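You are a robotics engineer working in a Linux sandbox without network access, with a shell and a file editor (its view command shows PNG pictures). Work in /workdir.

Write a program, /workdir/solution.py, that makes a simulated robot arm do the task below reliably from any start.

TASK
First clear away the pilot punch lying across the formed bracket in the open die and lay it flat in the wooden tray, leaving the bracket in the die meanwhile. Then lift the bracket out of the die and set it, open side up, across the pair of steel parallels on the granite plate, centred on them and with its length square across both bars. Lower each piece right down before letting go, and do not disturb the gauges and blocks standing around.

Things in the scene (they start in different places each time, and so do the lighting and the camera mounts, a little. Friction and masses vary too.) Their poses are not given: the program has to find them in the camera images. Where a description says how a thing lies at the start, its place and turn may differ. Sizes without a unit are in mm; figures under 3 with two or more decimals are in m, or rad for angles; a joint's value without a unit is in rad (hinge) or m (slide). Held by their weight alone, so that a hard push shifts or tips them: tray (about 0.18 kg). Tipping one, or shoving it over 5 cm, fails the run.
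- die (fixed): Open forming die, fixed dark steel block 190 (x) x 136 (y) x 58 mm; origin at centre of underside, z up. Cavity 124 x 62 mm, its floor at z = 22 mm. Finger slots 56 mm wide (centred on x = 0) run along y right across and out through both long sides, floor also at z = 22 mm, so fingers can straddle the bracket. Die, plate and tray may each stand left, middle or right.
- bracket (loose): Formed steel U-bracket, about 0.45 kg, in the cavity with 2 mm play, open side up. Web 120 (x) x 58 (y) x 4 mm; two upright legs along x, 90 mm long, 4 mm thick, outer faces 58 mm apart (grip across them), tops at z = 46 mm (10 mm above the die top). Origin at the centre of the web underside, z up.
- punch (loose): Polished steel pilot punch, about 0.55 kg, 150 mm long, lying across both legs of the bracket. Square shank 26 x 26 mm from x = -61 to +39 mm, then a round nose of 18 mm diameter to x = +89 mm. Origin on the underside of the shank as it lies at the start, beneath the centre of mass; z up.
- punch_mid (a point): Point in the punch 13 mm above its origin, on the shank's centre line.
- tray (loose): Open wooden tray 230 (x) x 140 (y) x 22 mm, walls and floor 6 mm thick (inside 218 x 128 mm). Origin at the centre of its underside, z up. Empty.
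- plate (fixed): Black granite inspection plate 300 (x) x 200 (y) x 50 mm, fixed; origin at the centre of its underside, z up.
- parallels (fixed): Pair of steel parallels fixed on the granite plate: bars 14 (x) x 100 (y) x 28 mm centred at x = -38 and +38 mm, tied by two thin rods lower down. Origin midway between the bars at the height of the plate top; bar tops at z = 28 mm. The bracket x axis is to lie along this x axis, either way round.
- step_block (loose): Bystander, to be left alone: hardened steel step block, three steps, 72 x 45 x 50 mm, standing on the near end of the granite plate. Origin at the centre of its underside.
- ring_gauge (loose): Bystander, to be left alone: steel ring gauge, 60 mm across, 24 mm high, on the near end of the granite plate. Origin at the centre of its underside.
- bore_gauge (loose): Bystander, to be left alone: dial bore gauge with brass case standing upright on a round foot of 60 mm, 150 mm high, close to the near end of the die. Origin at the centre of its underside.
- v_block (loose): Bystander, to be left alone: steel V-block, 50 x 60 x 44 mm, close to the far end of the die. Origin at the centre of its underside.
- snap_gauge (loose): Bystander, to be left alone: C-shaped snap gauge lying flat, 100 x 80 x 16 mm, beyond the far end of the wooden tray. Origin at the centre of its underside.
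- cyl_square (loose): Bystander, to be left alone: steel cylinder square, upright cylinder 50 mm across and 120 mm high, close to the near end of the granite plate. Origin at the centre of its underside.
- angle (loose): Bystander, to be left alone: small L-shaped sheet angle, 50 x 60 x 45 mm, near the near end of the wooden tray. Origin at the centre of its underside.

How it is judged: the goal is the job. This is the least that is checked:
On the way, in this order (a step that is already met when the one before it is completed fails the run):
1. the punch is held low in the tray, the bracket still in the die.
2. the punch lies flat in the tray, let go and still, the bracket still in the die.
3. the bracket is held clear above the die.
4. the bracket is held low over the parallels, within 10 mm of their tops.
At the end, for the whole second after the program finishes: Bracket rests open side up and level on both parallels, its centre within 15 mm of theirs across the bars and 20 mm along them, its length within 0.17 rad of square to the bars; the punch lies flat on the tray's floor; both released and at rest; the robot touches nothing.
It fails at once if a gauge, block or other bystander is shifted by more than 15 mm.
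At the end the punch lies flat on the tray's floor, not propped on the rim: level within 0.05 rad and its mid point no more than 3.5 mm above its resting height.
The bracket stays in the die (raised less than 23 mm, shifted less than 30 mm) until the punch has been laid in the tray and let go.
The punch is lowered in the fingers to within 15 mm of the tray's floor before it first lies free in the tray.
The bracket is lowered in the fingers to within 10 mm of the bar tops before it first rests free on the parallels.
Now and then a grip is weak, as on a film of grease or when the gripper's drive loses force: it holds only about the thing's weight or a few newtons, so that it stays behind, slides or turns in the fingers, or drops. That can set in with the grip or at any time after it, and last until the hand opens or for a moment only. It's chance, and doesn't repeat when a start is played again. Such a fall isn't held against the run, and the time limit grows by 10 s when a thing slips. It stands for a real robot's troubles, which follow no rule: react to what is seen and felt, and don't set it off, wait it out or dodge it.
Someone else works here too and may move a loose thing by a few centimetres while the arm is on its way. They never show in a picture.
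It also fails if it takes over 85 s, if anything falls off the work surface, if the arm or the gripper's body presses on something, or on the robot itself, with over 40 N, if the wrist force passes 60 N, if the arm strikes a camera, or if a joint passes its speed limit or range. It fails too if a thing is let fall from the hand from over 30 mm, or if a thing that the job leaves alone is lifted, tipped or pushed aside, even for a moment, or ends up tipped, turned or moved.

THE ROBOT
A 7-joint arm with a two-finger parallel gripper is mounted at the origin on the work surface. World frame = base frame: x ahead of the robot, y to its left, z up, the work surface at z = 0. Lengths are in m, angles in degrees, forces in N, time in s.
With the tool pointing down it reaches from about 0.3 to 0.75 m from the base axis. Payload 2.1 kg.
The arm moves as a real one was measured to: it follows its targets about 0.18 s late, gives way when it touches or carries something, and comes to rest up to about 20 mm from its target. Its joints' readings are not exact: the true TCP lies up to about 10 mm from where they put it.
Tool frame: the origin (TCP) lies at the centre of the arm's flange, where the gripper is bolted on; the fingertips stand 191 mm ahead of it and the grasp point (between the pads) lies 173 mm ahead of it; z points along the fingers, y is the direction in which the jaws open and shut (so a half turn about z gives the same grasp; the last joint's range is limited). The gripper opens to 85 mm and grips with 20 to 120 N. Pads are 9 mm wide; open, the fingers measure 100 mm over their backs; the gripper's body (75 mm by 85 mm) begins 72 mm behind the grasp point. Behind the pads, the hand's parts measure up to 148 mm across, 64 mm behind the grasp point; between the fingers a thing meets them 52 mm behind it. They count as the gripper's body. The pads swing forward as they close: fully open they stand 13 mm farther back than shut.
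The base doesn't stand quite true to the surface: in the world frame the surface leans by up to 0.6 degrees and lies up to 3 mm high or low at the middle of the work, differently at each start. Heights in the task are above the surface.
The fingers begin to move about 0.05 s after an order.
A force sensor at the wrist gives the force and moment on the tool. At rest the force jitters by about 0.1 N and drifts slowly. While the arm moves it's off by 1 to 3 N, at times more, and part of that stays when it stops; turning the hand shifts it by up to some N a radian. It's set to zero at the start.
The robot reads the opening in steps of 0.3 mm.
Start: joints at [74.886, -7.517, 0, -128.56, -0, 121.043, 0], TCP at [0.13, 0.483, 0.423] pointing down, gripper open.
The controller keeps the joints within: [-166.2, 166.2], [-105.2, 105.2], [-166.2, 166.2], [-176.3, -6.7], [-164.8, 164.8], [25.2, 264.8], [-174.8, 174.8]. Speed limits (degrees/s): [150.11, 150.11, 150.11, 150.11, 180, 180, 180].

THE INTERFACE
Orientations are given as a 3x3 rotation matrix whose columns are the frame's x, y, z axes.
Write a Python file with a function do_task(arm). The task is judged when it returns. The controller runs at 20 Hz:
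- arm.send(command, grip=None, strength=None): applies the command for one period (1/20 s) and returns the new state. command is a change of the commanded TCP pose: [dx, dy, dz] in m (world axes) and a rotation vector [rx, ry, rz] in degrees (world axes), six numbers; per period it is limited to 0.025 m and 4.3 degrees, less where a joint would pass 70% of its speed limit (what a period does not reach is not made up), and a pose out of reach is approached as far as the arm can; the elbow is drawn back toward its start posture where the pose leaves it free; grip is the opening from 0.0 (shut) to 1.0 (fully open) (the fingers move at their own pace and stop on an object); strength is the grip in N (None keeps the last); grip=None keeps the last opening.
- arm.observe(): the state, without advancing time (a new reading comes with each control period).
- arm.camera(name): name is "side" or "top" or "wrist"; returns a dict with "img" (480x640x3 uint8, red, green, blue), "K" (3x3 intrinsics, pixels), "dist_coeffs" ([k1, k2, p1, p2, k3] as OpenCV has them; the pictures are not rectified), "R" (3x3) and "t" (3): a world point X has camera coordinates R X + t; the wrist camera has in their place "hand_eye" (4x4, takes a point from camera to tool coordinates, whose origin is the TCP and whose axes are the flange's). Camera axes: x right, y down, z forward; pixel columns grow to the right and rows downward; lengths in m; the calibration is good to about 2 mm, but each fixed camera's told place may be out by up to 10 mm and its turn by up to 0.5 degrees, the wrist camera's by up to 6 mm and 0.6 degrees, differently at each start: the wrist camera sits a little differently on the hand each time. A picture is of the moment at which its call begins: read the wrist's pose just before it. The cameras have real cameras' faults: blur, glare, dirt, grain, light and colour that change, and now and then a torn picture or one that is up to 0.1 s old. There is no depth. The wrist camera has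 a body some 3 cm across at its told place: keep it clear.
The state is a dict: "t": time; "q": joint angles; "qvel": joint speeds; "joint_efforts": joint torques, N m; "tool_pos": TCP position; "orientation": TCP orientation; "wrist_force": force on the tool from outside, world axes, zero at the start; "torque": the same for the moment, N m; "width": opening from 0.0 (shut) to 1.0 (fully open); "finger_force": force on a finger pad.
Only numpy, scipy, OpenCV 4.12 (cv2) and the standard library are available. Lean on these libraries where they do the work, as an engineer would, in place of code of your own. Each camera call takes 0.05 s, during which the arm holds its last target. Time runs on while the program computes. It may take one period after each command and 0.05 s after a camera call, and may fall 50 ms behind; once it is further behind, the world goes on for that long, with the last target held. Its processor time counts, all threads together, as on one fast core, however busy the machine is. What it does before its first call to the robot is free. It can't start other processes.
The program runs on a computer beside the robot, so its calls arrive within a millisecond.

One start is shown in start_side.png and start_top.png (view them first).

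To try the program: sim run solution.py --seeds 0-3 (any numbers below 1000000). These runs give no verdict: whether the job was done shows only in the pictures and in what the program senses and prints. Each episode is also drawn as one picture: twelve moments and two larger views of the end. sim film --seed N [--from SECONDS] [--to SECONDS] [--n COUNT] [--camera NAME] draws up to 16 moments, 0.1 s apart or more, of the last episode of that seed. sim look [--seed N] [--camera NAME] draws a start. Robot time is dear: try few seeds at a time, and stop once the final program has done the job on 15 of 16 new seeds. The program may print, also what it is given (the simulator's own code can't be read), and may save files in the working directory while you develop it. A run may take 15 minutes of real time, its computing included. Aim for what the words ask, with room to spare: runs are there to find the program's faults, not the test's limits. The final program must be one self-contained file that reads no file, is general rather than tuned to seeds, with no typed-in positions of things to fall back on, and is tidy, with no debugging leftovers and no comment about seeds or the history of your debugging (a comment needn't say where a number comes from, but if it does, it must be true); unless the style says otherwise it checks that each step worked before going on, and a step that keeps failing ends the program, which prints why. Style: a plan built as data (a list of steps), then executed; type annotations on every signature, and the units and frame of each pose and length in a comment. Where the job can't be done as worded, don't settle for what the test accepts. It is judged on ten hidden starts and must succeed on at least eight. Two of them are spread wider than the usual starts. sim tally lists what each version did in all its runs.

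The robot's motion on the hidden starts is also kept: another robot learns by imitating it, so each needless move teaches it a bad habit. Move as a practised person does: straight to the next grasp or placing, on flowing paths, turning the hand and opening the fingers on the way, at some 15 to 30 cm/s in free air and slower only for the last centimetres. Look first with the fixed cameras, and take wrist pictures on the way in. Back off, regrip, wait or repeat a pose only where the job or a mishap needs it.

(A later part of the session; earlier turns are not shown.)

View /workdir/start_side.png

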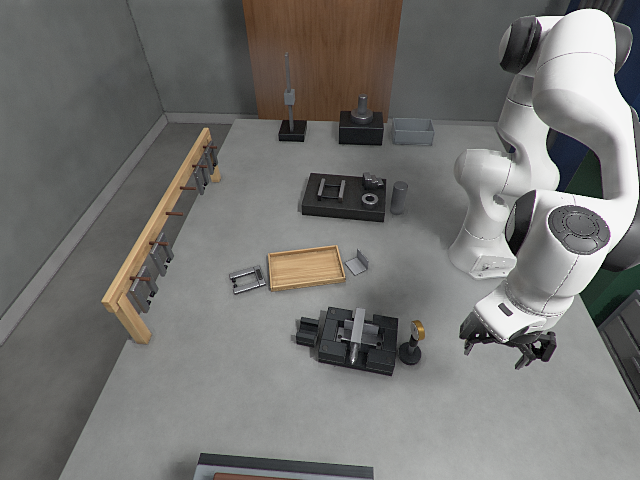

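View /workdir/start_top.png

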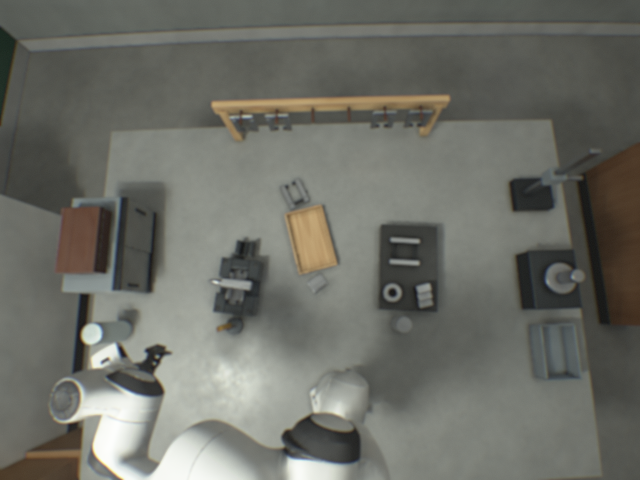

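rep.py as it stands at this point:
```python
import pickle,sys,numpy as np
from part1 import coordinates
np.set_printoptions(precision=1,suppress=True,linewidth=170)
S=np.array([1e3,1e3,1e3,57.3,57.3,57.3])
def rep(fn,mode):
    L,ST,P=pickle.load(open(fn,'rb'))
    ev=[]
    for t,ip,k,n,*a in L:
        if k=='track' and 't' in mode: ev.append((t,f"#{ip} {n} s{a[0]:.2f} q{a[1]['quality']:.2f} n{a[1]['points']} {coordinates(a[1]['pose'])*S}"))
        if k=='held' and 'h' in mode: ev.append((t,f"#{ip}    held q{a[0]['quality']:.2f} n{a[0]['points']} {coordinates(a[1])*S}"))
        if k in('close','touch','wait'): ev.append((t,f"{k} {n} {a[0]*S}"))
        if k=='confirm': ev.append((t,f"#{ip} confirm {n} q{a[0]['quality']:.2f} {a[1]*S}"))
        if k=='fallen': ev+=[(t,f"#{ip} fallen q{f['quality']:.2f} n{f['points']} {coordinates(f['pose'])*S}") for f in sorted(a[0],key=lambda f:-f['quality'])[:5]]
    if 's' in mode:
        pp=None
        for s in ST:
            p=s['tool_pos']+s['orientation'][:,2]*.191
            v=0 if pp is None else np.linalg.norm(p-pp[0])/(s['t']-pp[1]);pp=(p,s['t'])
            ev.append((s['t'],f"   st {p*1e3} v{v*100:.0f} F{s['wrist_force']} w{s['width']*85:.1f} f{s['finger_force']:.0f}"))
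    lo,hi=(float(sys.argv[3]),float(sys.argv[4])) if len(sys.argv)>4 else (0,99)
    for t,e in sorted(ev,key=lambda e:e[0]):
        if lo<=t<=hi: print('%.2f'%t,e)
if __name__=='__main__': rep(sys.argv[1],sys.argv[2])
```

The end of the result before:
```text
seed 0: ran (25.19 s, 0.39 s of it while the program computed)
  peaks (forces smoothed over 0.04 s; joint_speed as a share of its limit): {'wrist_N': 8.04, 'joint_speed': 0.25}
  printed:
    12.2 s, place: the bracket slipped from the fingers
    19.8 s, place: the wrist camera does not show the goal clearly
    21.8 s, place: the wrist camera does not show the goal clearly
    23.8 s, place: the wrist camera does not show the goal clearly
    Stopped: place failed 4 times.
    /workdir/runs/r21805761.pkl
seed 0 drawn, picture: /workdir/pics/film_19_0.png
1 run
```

```bash
cd /workdir; python3 rep.py runs/r21805761.pkl th 0 20.2; python3 rep.py runs/r21805761.pkl s 0 13.2 | awk 'NR%2==0 || !/st/'
```

View /workdir/pics/film_19_0.png

```text
1.79 #5 punch s0.30 q0.40 n72 [552.1 302.1  67.2  36.3   0.    0. ]
2.04 #6 die s0.38 q0.56 n197 [546.9 305.3   3.7 -28.2   0.4   0.8]
2.04 #6 punch s0.40 q0.40 n70 [548.7 298.3  71.7  32.   -0.    0. ]
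2.29 #7 die s0.45 q0.59 n202 [546.6 302.6   5.4 -28.1  -0.1   0.4]
2.29 #7 punch s0.48 q0.42 n123 [542.2 301.8  73.4  36.9  -0.   -0. ]
2.54 #8 die s0.40 q0.64 n154 [543.9 302.3   6.3 -26.2  -0.3   0. ]
2.54 #8 punch s0.56 q0.40 n130 [542.3 300.7  73.5  35.7   0.   -0. ]
2.79 #9 die s0.42 q0.65 n162 [541.6 302.4   6.2 -27.1  -0.2   0.3]
2.79 #9 punch s0.59 q0.64 n130 [541.8 300.   74.3  35.4  -0.   -0.1]
3.04 #10 die s0.46 q0.76 n159 [542.4 302.3   7.5 -26.4  -0.6  -0.2]
3.04 #10 punch s0.52 q0.65 n130 [541.7 300.1  75.5  35.4  -0.   -0.1]
3.29 #11 die s0.47 q0.74 n174 [542.4 302.1   8.  -26.6  -0.9   0. ]
3.29 #11 punch s0.55 q0.68 n132 [541.4 300.1  75.5  35.3  -0.   -0.1]
3.84 close punch [-1.8 -1.5 -1.2  0.  -0.2  0.1]
5.19 #12    held q0.71 n66 [-1.2 -0.2 -3.1 -0.3 -0.4 -0. ]
5.44 #13    held q0.83 n66 [-1.3 -0.3 -1.4  0.2 -0.1 -0. ]
5.69 #14    held q0.75 n66 [-1.2 -0.6 -2.3  0.1 -0.1 -0. ]
5.69 #14 tray s0.42 q0.41 n106 [612.7 -67.7  -0.2 -28.    0.1  -0. ]
5.94 #15    held q0.67 n66 [-1.4 -0.2 -1.4  0.2  0.1 -0. ]
5.94 #15 tray s0.50 q0.49 n113 [606.9 -75.2   3.3 -28.2  -0.3   0.1]
6.19 #16    held q0.70 n66 [-1.5 -0.2 -1.3  0.2  0.3 -0. ]
6.44 #17    held q0.66 n66 [-1.4  0.   0.4 -0.   0.3 -0. ]
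6.44 #17 tray s0.63 q0.55 n131 [599.4 -72.3   3.2 -28.1   0.2   0.1]
6.69 #18    held q0.66 n66 [-1.2  0.2 -2.2 -0.2 -0.6 -0. ]
6.69 #18 tray s0.79 q0.65 n128 [594.4 -76.    2.  -28.1  -0.1   0.1]
6.94 #19    held q0.74 n66 [-1.3 -0.7 -3.7  0.2  0.2  0. ]
6.94 #19 tray s0.73 q0.55 n121 [595.  -74.    4.4 -28.1  -0.1  -0. ]
7.54 touch punch [-0.5 -0.6 -3.   1.6 -0.1  0. ]
7.79 #20 confirm punch q0.67 [ 1.2  1.   1.1 -1.1  0.3  0. ]
9.64 #23 die s0.43 q0.36 n154 [536.5 296.7   8.  -28.   -0.3   0.1]
9.89 #24 die s0.46 q0.41 n207 [538.3 300.3   4.9 -26.6   0.2  -0.2]
10.14 #25 die s0.44 q0.50 n195 [540.7 299.6   5.5 -26.8  -0.1  -0.2]
10.39 #26 die s0.53 q0.65 n180 [541.7 302.3   8.5 -26.6  -0.4  -0. ]
10.64 #27 die s0.56 q0.75 n142 [541.6 303.1   8.  -26.9  -0.6   0.1]
11.24 close bracket [ 2.5  0.6 -0.8  0.3 -0.1  0.1]
12.64 #28 fallen q0.81 n171 [543.5 302.4  30.9 -27.6  -0.7   1. ]
12.64 #28 fallen q0.73 n171 [541.1 303.8  30.9 -27.5   0.1   1. ]
12.64 #28 fallen q0.56 n152 [553.5 296.8  47.8 152.   18.5  -0.8]
12.64 #28 fallen q0.52 n153 [545.8 301.   48.8 154.9  17.9  -0.6]
12.64 #28 fallen q0.51 n169 [525.6 316.   50.4 153.9 -20.5  -1.4]
12.94 #29 die s0.65 q0.79 n188 [542.  301.8   8.7 -26.8  -0.5  -0. ]
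13.19 #30 die s0.63 q0.79 n192 [542.1 301.7   9.1 -26.9  -0.9   0. ]
13.44 #31 die s0.63 q0.75 n187 [542.  302.    8.5 -26.8  -1.   -0.1]
13.69 #32 die s0.56 q0.69 n144 [541.2 303.4   6.9 -26.9  -0.5   0.1]
14.09 close bracket [ 0.9  0.2  0.4 -0.  -0.4  0.2]
16.69 #33    held q0.67 n117 [-0.2  0.3  0.8  0.  -2.3  0. ]
16.94 #34    held q0.64 n117 [-0.2  0.3  0.5 -0.  -2.3  0.1]
17.19 #35    held q0.61 n117 [-0.1  0.2 -0.5  0.1 -2.4  0.1]
17.44 #36    held q0.59 n117 [-0.1  0.2 -0.6 -0.  -2.2  0.1]
17.44 #36 parallels s0.65 q0.84 n90 [ 512.5 -398.8   55.9   -7.9   -0.2   -0. ]
17.69 #37    held q0.61 n117 [-0.4  0.1 -0.6 -0.2 -2.   0.1]
17.94 #38    held q0.64 n117 [-0.7  0.4  0.1 -0.3 -1.7  0. ]
18.19 #39    held q0.62 n117 [-0.7  0.4  0.1 -0.3 -1.7 -0. ]
18.44 #40    held q0.66 n117 [-0.7  0.4  0.2 -0.3 -1.8  0. ]
18.69 #41    held q0.64 n117 [-0.7  0.4  0.3 -0.3 -1.7 -0. ]
18.94 #42    held q0.65 n117 [-0.7  0.4  0.3 -0.4 -1.7 -0. ]
19.19 #43    held q0.65 n117 [-0.8  0.4  0.4 -0.5 -1.6 -0. ]
19.44 #44    held q0.64 n117 [-0.7  0.4  0.4 -0.4 -1.7 -0. ]
19.69 #45    held q0.66 n117 [-0.7  0.4  0.3 -0.4 -1.7 -0. ]
19.94 #46    held q0.65 n117 [-0.7  0.4  0.2 -0.4 -1.7 -0. ]
20.19 #47    held q0.65 n117 [-0.7  0.4  0.6 -0.4 -1.7 -0. ]
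0.34    st [130.2 482.  229.5] v0 F[-0.1  0.   0.1] w84.9 f0
0.44    st [130.5 481.9 229.5] v1 F[-0.6  0.1  0.2] w84.9 f0
0.54    st [132.7 481.  229.2] v3 F[-0.8  0.3 -0.3] w84.9 f0
0.64    st [138.2 478.6 228.4] v7 F[-0.7  0.7  0.3] w84.9 f0
0.74    st [146.5 474.9 227.1] v10 F[-1.2  0.1 -0.1] w84.9 f0
0.84    st [157.7 469.8 225.5] v13 F[-0.6 -0.1 -0. ] w84.9 f0
0.94    st [172.3 463.9 223.5] v17 F[-1.  -0.4 -0.4] w84.9 f0
1.04    st [191.3 456.  221.3] v22 F[-0.4  0.8  0.5] w84.9 f0
1.14    st [214.2 445.9 219.1] v26 F[ 0.1  0.7 -0. ] w84.9 f0
1.24    st [238.2 434.3 217.3] v27 F[-0.4  0.6 -0.1] w84.9 f0
1.39    st [272.7 416.9 214. ] v25 F[ 1.   0.1 -0.1] w84.9 f0
1.49    st [291.1 406.8 210.7] v21 F[-0.1  0.7  0.3] w84.9 f0
1.64    st [322.6 390.  204.4] v25 F[ 1.2 -0.5  1.1] w84.9 f0
1.74    st [343.5 379.7 200.9] v23 F[-0.3  0.3  0.1] w84.9 f0
1.89    st [380.9 364.  197.4] v28 F[ 1.8 -0.3  0.4] w84.9 f0
1.99    st [404.4 354.4 194.9] v25 F[-0.1  0.4  0.1] w84.9 f0
2.14    st [442.  341.2 191.1] v27 F[0.5 0.3 0.5] w84.9 f0
2.24    st [464.7 332.9 187.2] v24 F[ 0.1 -0.5  0.5] w84.9 f0
2.39    st [499.4 319.9 177.6] v26 F[ 1.1 -1.  -0.3] w64.2 f0
2.49    st [516.9 311.7 167.8] v20 F[ 0.5 -0.6 -0. ] w56.0 f0
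2.64    st [531.7 303.8 151. ] v15 F[ 1.2 -0.6 -0.7] w56.0 f0
2.74    st [535.6 302.8 142.6] v8 F[ 1.  -0.1 -1. ] w56.0 f0
2.89    st [536.7 305.8 135.9] v4 F[ 0.4 -0.5 -0.3] w56.0 f0
2.99    st [536.8 307.2 135.2] v1 F[-0.1  0.  -0.2] w56.0 f0
3.14    st [540.  305.8 136. ] v3 F[ 0.4 -0.2  0. ] w56.0 f0
3.24    st [542.2 304.  135.9] v3 F[ 0.3 -0.3  0.4] w56.0 f0
3.39    st [545.8 303.1 130.6] v5 F[ 0.3 -0.3  0.9] w56.0 f0
3.49    st [546.7 303.  121. ] v11 F[0.5 0.2 0.7] w56.0 f0
3.59    st [546.4 302.8 107.2] v14 F[ 0.2  0.1 -0. ] w56.0 f0
3.69    st [545.2 302.2  93.6] v13 F[ 0.3 -0.5 -0.5] w56.0 f0
3.79    st [543.9 301.8  83.6] v9 F[ 0.4 -0.4 -0.5] w56.0 f0
3.84 close punch [-1.8 -1.5 -1.2  0.  -0.2  0.1]
3.84    st [543.4 301.6  80.1] v7 F[ 0.4 -0.2 -0.4] w56.0 f0
3.94    st [542.6 301.5  76.2] v3 F[ 0.1  0.1 -1. ] w50.2 f0
4.04    st [542.3 301.7  75.4] v0 F[0.4 0.1 0.2] w35.3 f0
4.14    st [542.5 302.3  76. ] v1 F[ 0.6 -0.9 -3.1] w22.9 f81
4.24    st [542.5 302.3  75.8] v0 F[-0.2 -0.7  3.1] w22.9 f82
4.34    st [542.5 302.3  75.9] v0 F[ 0.6 -0.4 -1.4] w22.9 f82
4.44    st [542.6 302.5  76.2] v0 F[ 0.6 -0.4 -4.8] w22.9 f81
4.54    st [542.8 303.2  77.5] v2 F[ 0.2 -0.1 -6.2] w22.9 f81
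4.64    st [543.3 303.8  82.7] v7 F[ 0.9 -0.1 -6.5] w22.9 f81
4.74    st [542.4 303.5  93.6] v13 F[ 0.4 -0.5 -6.3] w22.9 f81
4.84    st [541.  302.3 110.7] v19 F[-0.   0.5 -6.2] w22.9 f81
4.94    st [541.  298.  132.8] v23 F[ 0.6  1.7 -4.4] w22.9 f81
5.04    st [543.6 286.2 154.2] v25 F[-0.6  0.6 -4.7] w22.9 f81
5.14    st [549.5 266.9 170.4] v26 F[-1.1  0.  -5.2] w22.9 f81
5.29    st [559.  230.5 180.3] v26 F[ 1.3 -1.9 -4.5] w22.9 f81
5.39    st [562.3 207.9 179.7] v22 F[ 0.2  0.5 -5.4] w22.9 f81
5.54    st [564.5 173.2 176. ] v23 F[ 0.6 -1.3 -5. ] w22.9 f81
5.64    st [565.6 152.6 174.7] v20 F[-0.3 -0.1 -5.5] w22.9 f81
5.79    st [568.2 120.2 175.5] v22 F[ 0.9 -2.3 -4.7] w22.9 f81
5.89    st [569.9 100.  177.1] v20 F[ 0.2 -1.  -4.6] w22.9 f81
6.04    st [573.3  67.3 179.6] v22 F[ 1.2 -1.7 -4.7] w22.9 f81
6.14    st [575.5  46.6 180.7] v21 F[-0.1  0.9 -4.5] w22.9 f81
6.29    st [579.3   6.9 181.4] v28 F[-0.2 -2.5 -4.5] w22.9 f81
6.39    st [581.1 -19.5 180.5] v26 F[-0.1 -1.2 -4.4] w22.9 f81
6.54    st [586.7 -54.1 169.3] v24 F[-0.1 -3.  -4.1] w22.9 f81
6.64    st [589.8 -69.9 154. ] v22 F[ 0.5 -2.4 -3.2] w22.9 f81
6.79    st [595.1 -80.4 116.4] v28 F[ 0.8 -2.4 -5.5] w22.9 f81
6.89    st [596.1 -80.1  88.1] v28 F[ 0.7 -1.9 -4.1] w22.9 f81
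7.04    st [596.8 -74.6  49.3] v25 F[ 0.7 -0.7 -6.5] w22.9 f81
7.14    st [595.9 -72.3  31.6] v16 F[ 0.3 -0.1 -5.7] w22.9 f81
7.24    st [595.6 -71.8  20.8] v9 F[ 0.7 -0.2 -6.7] w22.9 f81
7.34    st [595.8 -72.6  15.7] v4 F[ 0.7 -1.  -5.9] w22.9 f81
7.44    st [596.5 -73.6  14.2] v1 F[ 0.2 -0.7 -5.6] w22.9 f81
7.54 touch punch [-0.5 -0.6 -3.   1.6 -0.1  0. ]
7.59    st [597.6 -74.4  13.9] v1 F[-0.7 -0.5 -0.7] w22.9 f83
7.69    st [598.2 -74.5  13.9] v1 F[ 0.3 -0.5 -0.5] w28.9 f0
7.79 #20 confirm punch q0.67 [ 1.2  1.   1.1 -1.1  0.3  0. ]
7.89    st [601.3 -73.4  17.7] v3 F[ 0.7 -0.7  0.2] w55.7 f0
7.99    st [602.2 -72.8  19.2] v2 F[ 0.1 -1.2 -0.1] w56.0 f0
8.09    st [603.  -72.7  20.9] v2 F[ 0.3 -0.5 -0.1] w56.0 f0
8.19    st [604.5 -73.4  24.3] v4 F[ 0.4 -0.5 -0.1] w56.0 f0
8.29    st [605.1 -74.2  29.9] v6 F[ 0.8 -0.8 -0.8] w56.0 f0
8.39    st [604.  -74.5  38.6] v10 F[ 0.4 -1.1 -0.3] w56.0 f0
8.49    st [602.3 -74.6  51.8] v15 F[ 0.3 -0.7 -0.6] w56.0 f0
8.59    st [601.1 -74.4  70.6] v20 F[ 0.4 -0.9 -1.3] w69.5 f0
8.69    st [600.4 -74.1  95.3] v26 F[ 0.4 -1.3 -0.6] w83.8 f0
8.79    st [599.6 -71.4 123.9] v29 F[ 1.6 -1.7 -0. ] w84.9 f0
8.89    st [597.6 -62.3 151.7] v29 F[ 0.4 -2.8  0.9] w84.9 f0
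8.99    st [594.7 -44.8 173.7] v28 F[ 0.  -2.8  2.2] w84.9 f0
9.09    st [592.6 -19.5 187.4] v29 F[-0.1 -2.1  2.1] w84.9 f0
9.24    st [587.6  25.4 190.7] v31 F[0.6 0.4 0.2] w84.9 f0
9.34    st [581.8  51.5 186.8] v26 F[ 0.9 -0.8 -0.1] w84.9 f0
9.49    st [572.1  92.  182.1] v28 F[-0.5  0.1  0.2] w84.9 f0
9.59    st [566.4 116.6 180.9] v25 F[ 1.5 -1.5  0.2] w84.9 f0
9.74    st [556.8 156.4 180.9] v28 F[ 0.2 -0.   0.1] w84.9 f0
9.84    st [549.8 180.4 181.1] v24 F[ 0.6 -1.   0.3] w84.9 f0
9.99    st [539.9 219.2 182. ] v27 F[-0.5  1.2 -0.4] w84.9 f0
10.09    st [534.7 243.  180.7] v24 F[ 0.5 -1.1  1.1] w84.9 f0
10.24    st [530.4 278.9 166.6] v27 F[-0.9  1.3  1.4] w84.9 f0
10.34    st [528.5 295.2 147.9] v25 F[-0.   0.3  0.4] w84.9 f0
10.49    st [529.1 303.  114.3] v22 F[ 0.6 -1.  -1.2] w84.9 f0
10.59    st [530.8 302.2  98. ] v15 F[ 0.7 -0.6  0. ] w84.9 f0
10.74    st [534.6 301.1  77.8] v14 F[ 0.9 -1.4  0. ] w84.9 f0
10.84    st [536.1 300.6  65.5] v12 F[ 0.5 -1.2 -0.4] w84.9 f0
10.94    st [537.2 300.5  53.8] v12 F[ 0.8 -1.3 -0.4] w84.9 f0
11.04    st [537.6 300.6  43.9] v9 F[ 0.5 -1.1 -0.2] w84.9 f0
11.14    st [538.1 301.2  37. ] v6 F[-0.2 -1.  -0.2] w84.9 f0
11.24 close bracket [ 2.5  0.6 -0.8  0.3 -0.1  0.1]
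11.29    st [539.6 302.1  31.8] v3 F[ 0.1 -1.  -0.4] w84.9 f0
11.39    st [540.8 302.6  31.3] v1 F[ 0.4 -0.9 -0.2] w71.7 f0
11.49    st [542.1 303.2  32.2] v2 F[-9.3 -4.2 29. ] w57.1 f32
11.59    st [543.5 303.7  33.1] v1 F[-0.1 -0.9 -2.9] w55.7 f89
11.69    st [543.7 303.6  32.9] v0 F[ 0.  -0.9 -1.1] w55.7 f89
11.79    st [544.  303.7  33.1] v0 F[-0.  -1.2 -1.8] w57.3 f15
11.89    st [545.7 304.2  35.3] v4 F[ 0.4 -1.9 -1.8] w57.3 f11
11.99    st [547.  303.6  41.9] v8 F[ 0.1 -1.6 -1.8] w57.3 f9
12.09    st [548.  302.8  54.4] v14 F[ 0.7 -1.5 -1.5] w57.3 f7
12.19    st [548.7 302.2  72.9] v20 F[ 0.5 -1.3 -1.5] w56.5 f10
12.29    st [549.6 302.2  97.5] v26 F[ 0.6 -0.2 -1. ] w33.9 f0
12.39    st [549.3 300.9 124.4] v26 F[ 0.2 -0.1  1. ] w47.1 f0
12.49    st [548.7 299.5 142.7] v15 F[-0.  -0.2  2.1] w62.0 f0
12.59    st [548.5 299.  148.8] v3 F[ 0.1 -0.7  1.4] w76.9 f0
12.64 #28 fallen q0.81 n171 [543.5 302.4  30.9 -27.6  -0.7   1. ]
12.64 #28 fallen q0.73 n171 [541.1 303.8  30.9 -27.5   0.1   1. ]
12.64 #28 fallen q0.56 n152 [553.5 296.8  47.8 152.   18.5  -0.8]
12.64 #28 fallen q0.52 n153 [545.8 301.   48.8 154.9  17.9  -0.6]
12.64 #28 fallen q0.51 n169 [525.6 316.   50.4 153.9 -20.5  -1.4]
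12.64    st [548.4 298.9 148.6] v1 F[ 0.4 -0.6  0.6] w84.1 f0
13.04    st [547.2 298.  144. ] v0 F[ 0.6 -0.9  0.3] w84.9 f0
13.14    st [546.6 298.7 143.5] v2 F[ 0.8 -1.2  0.6] w84.9 f0
```

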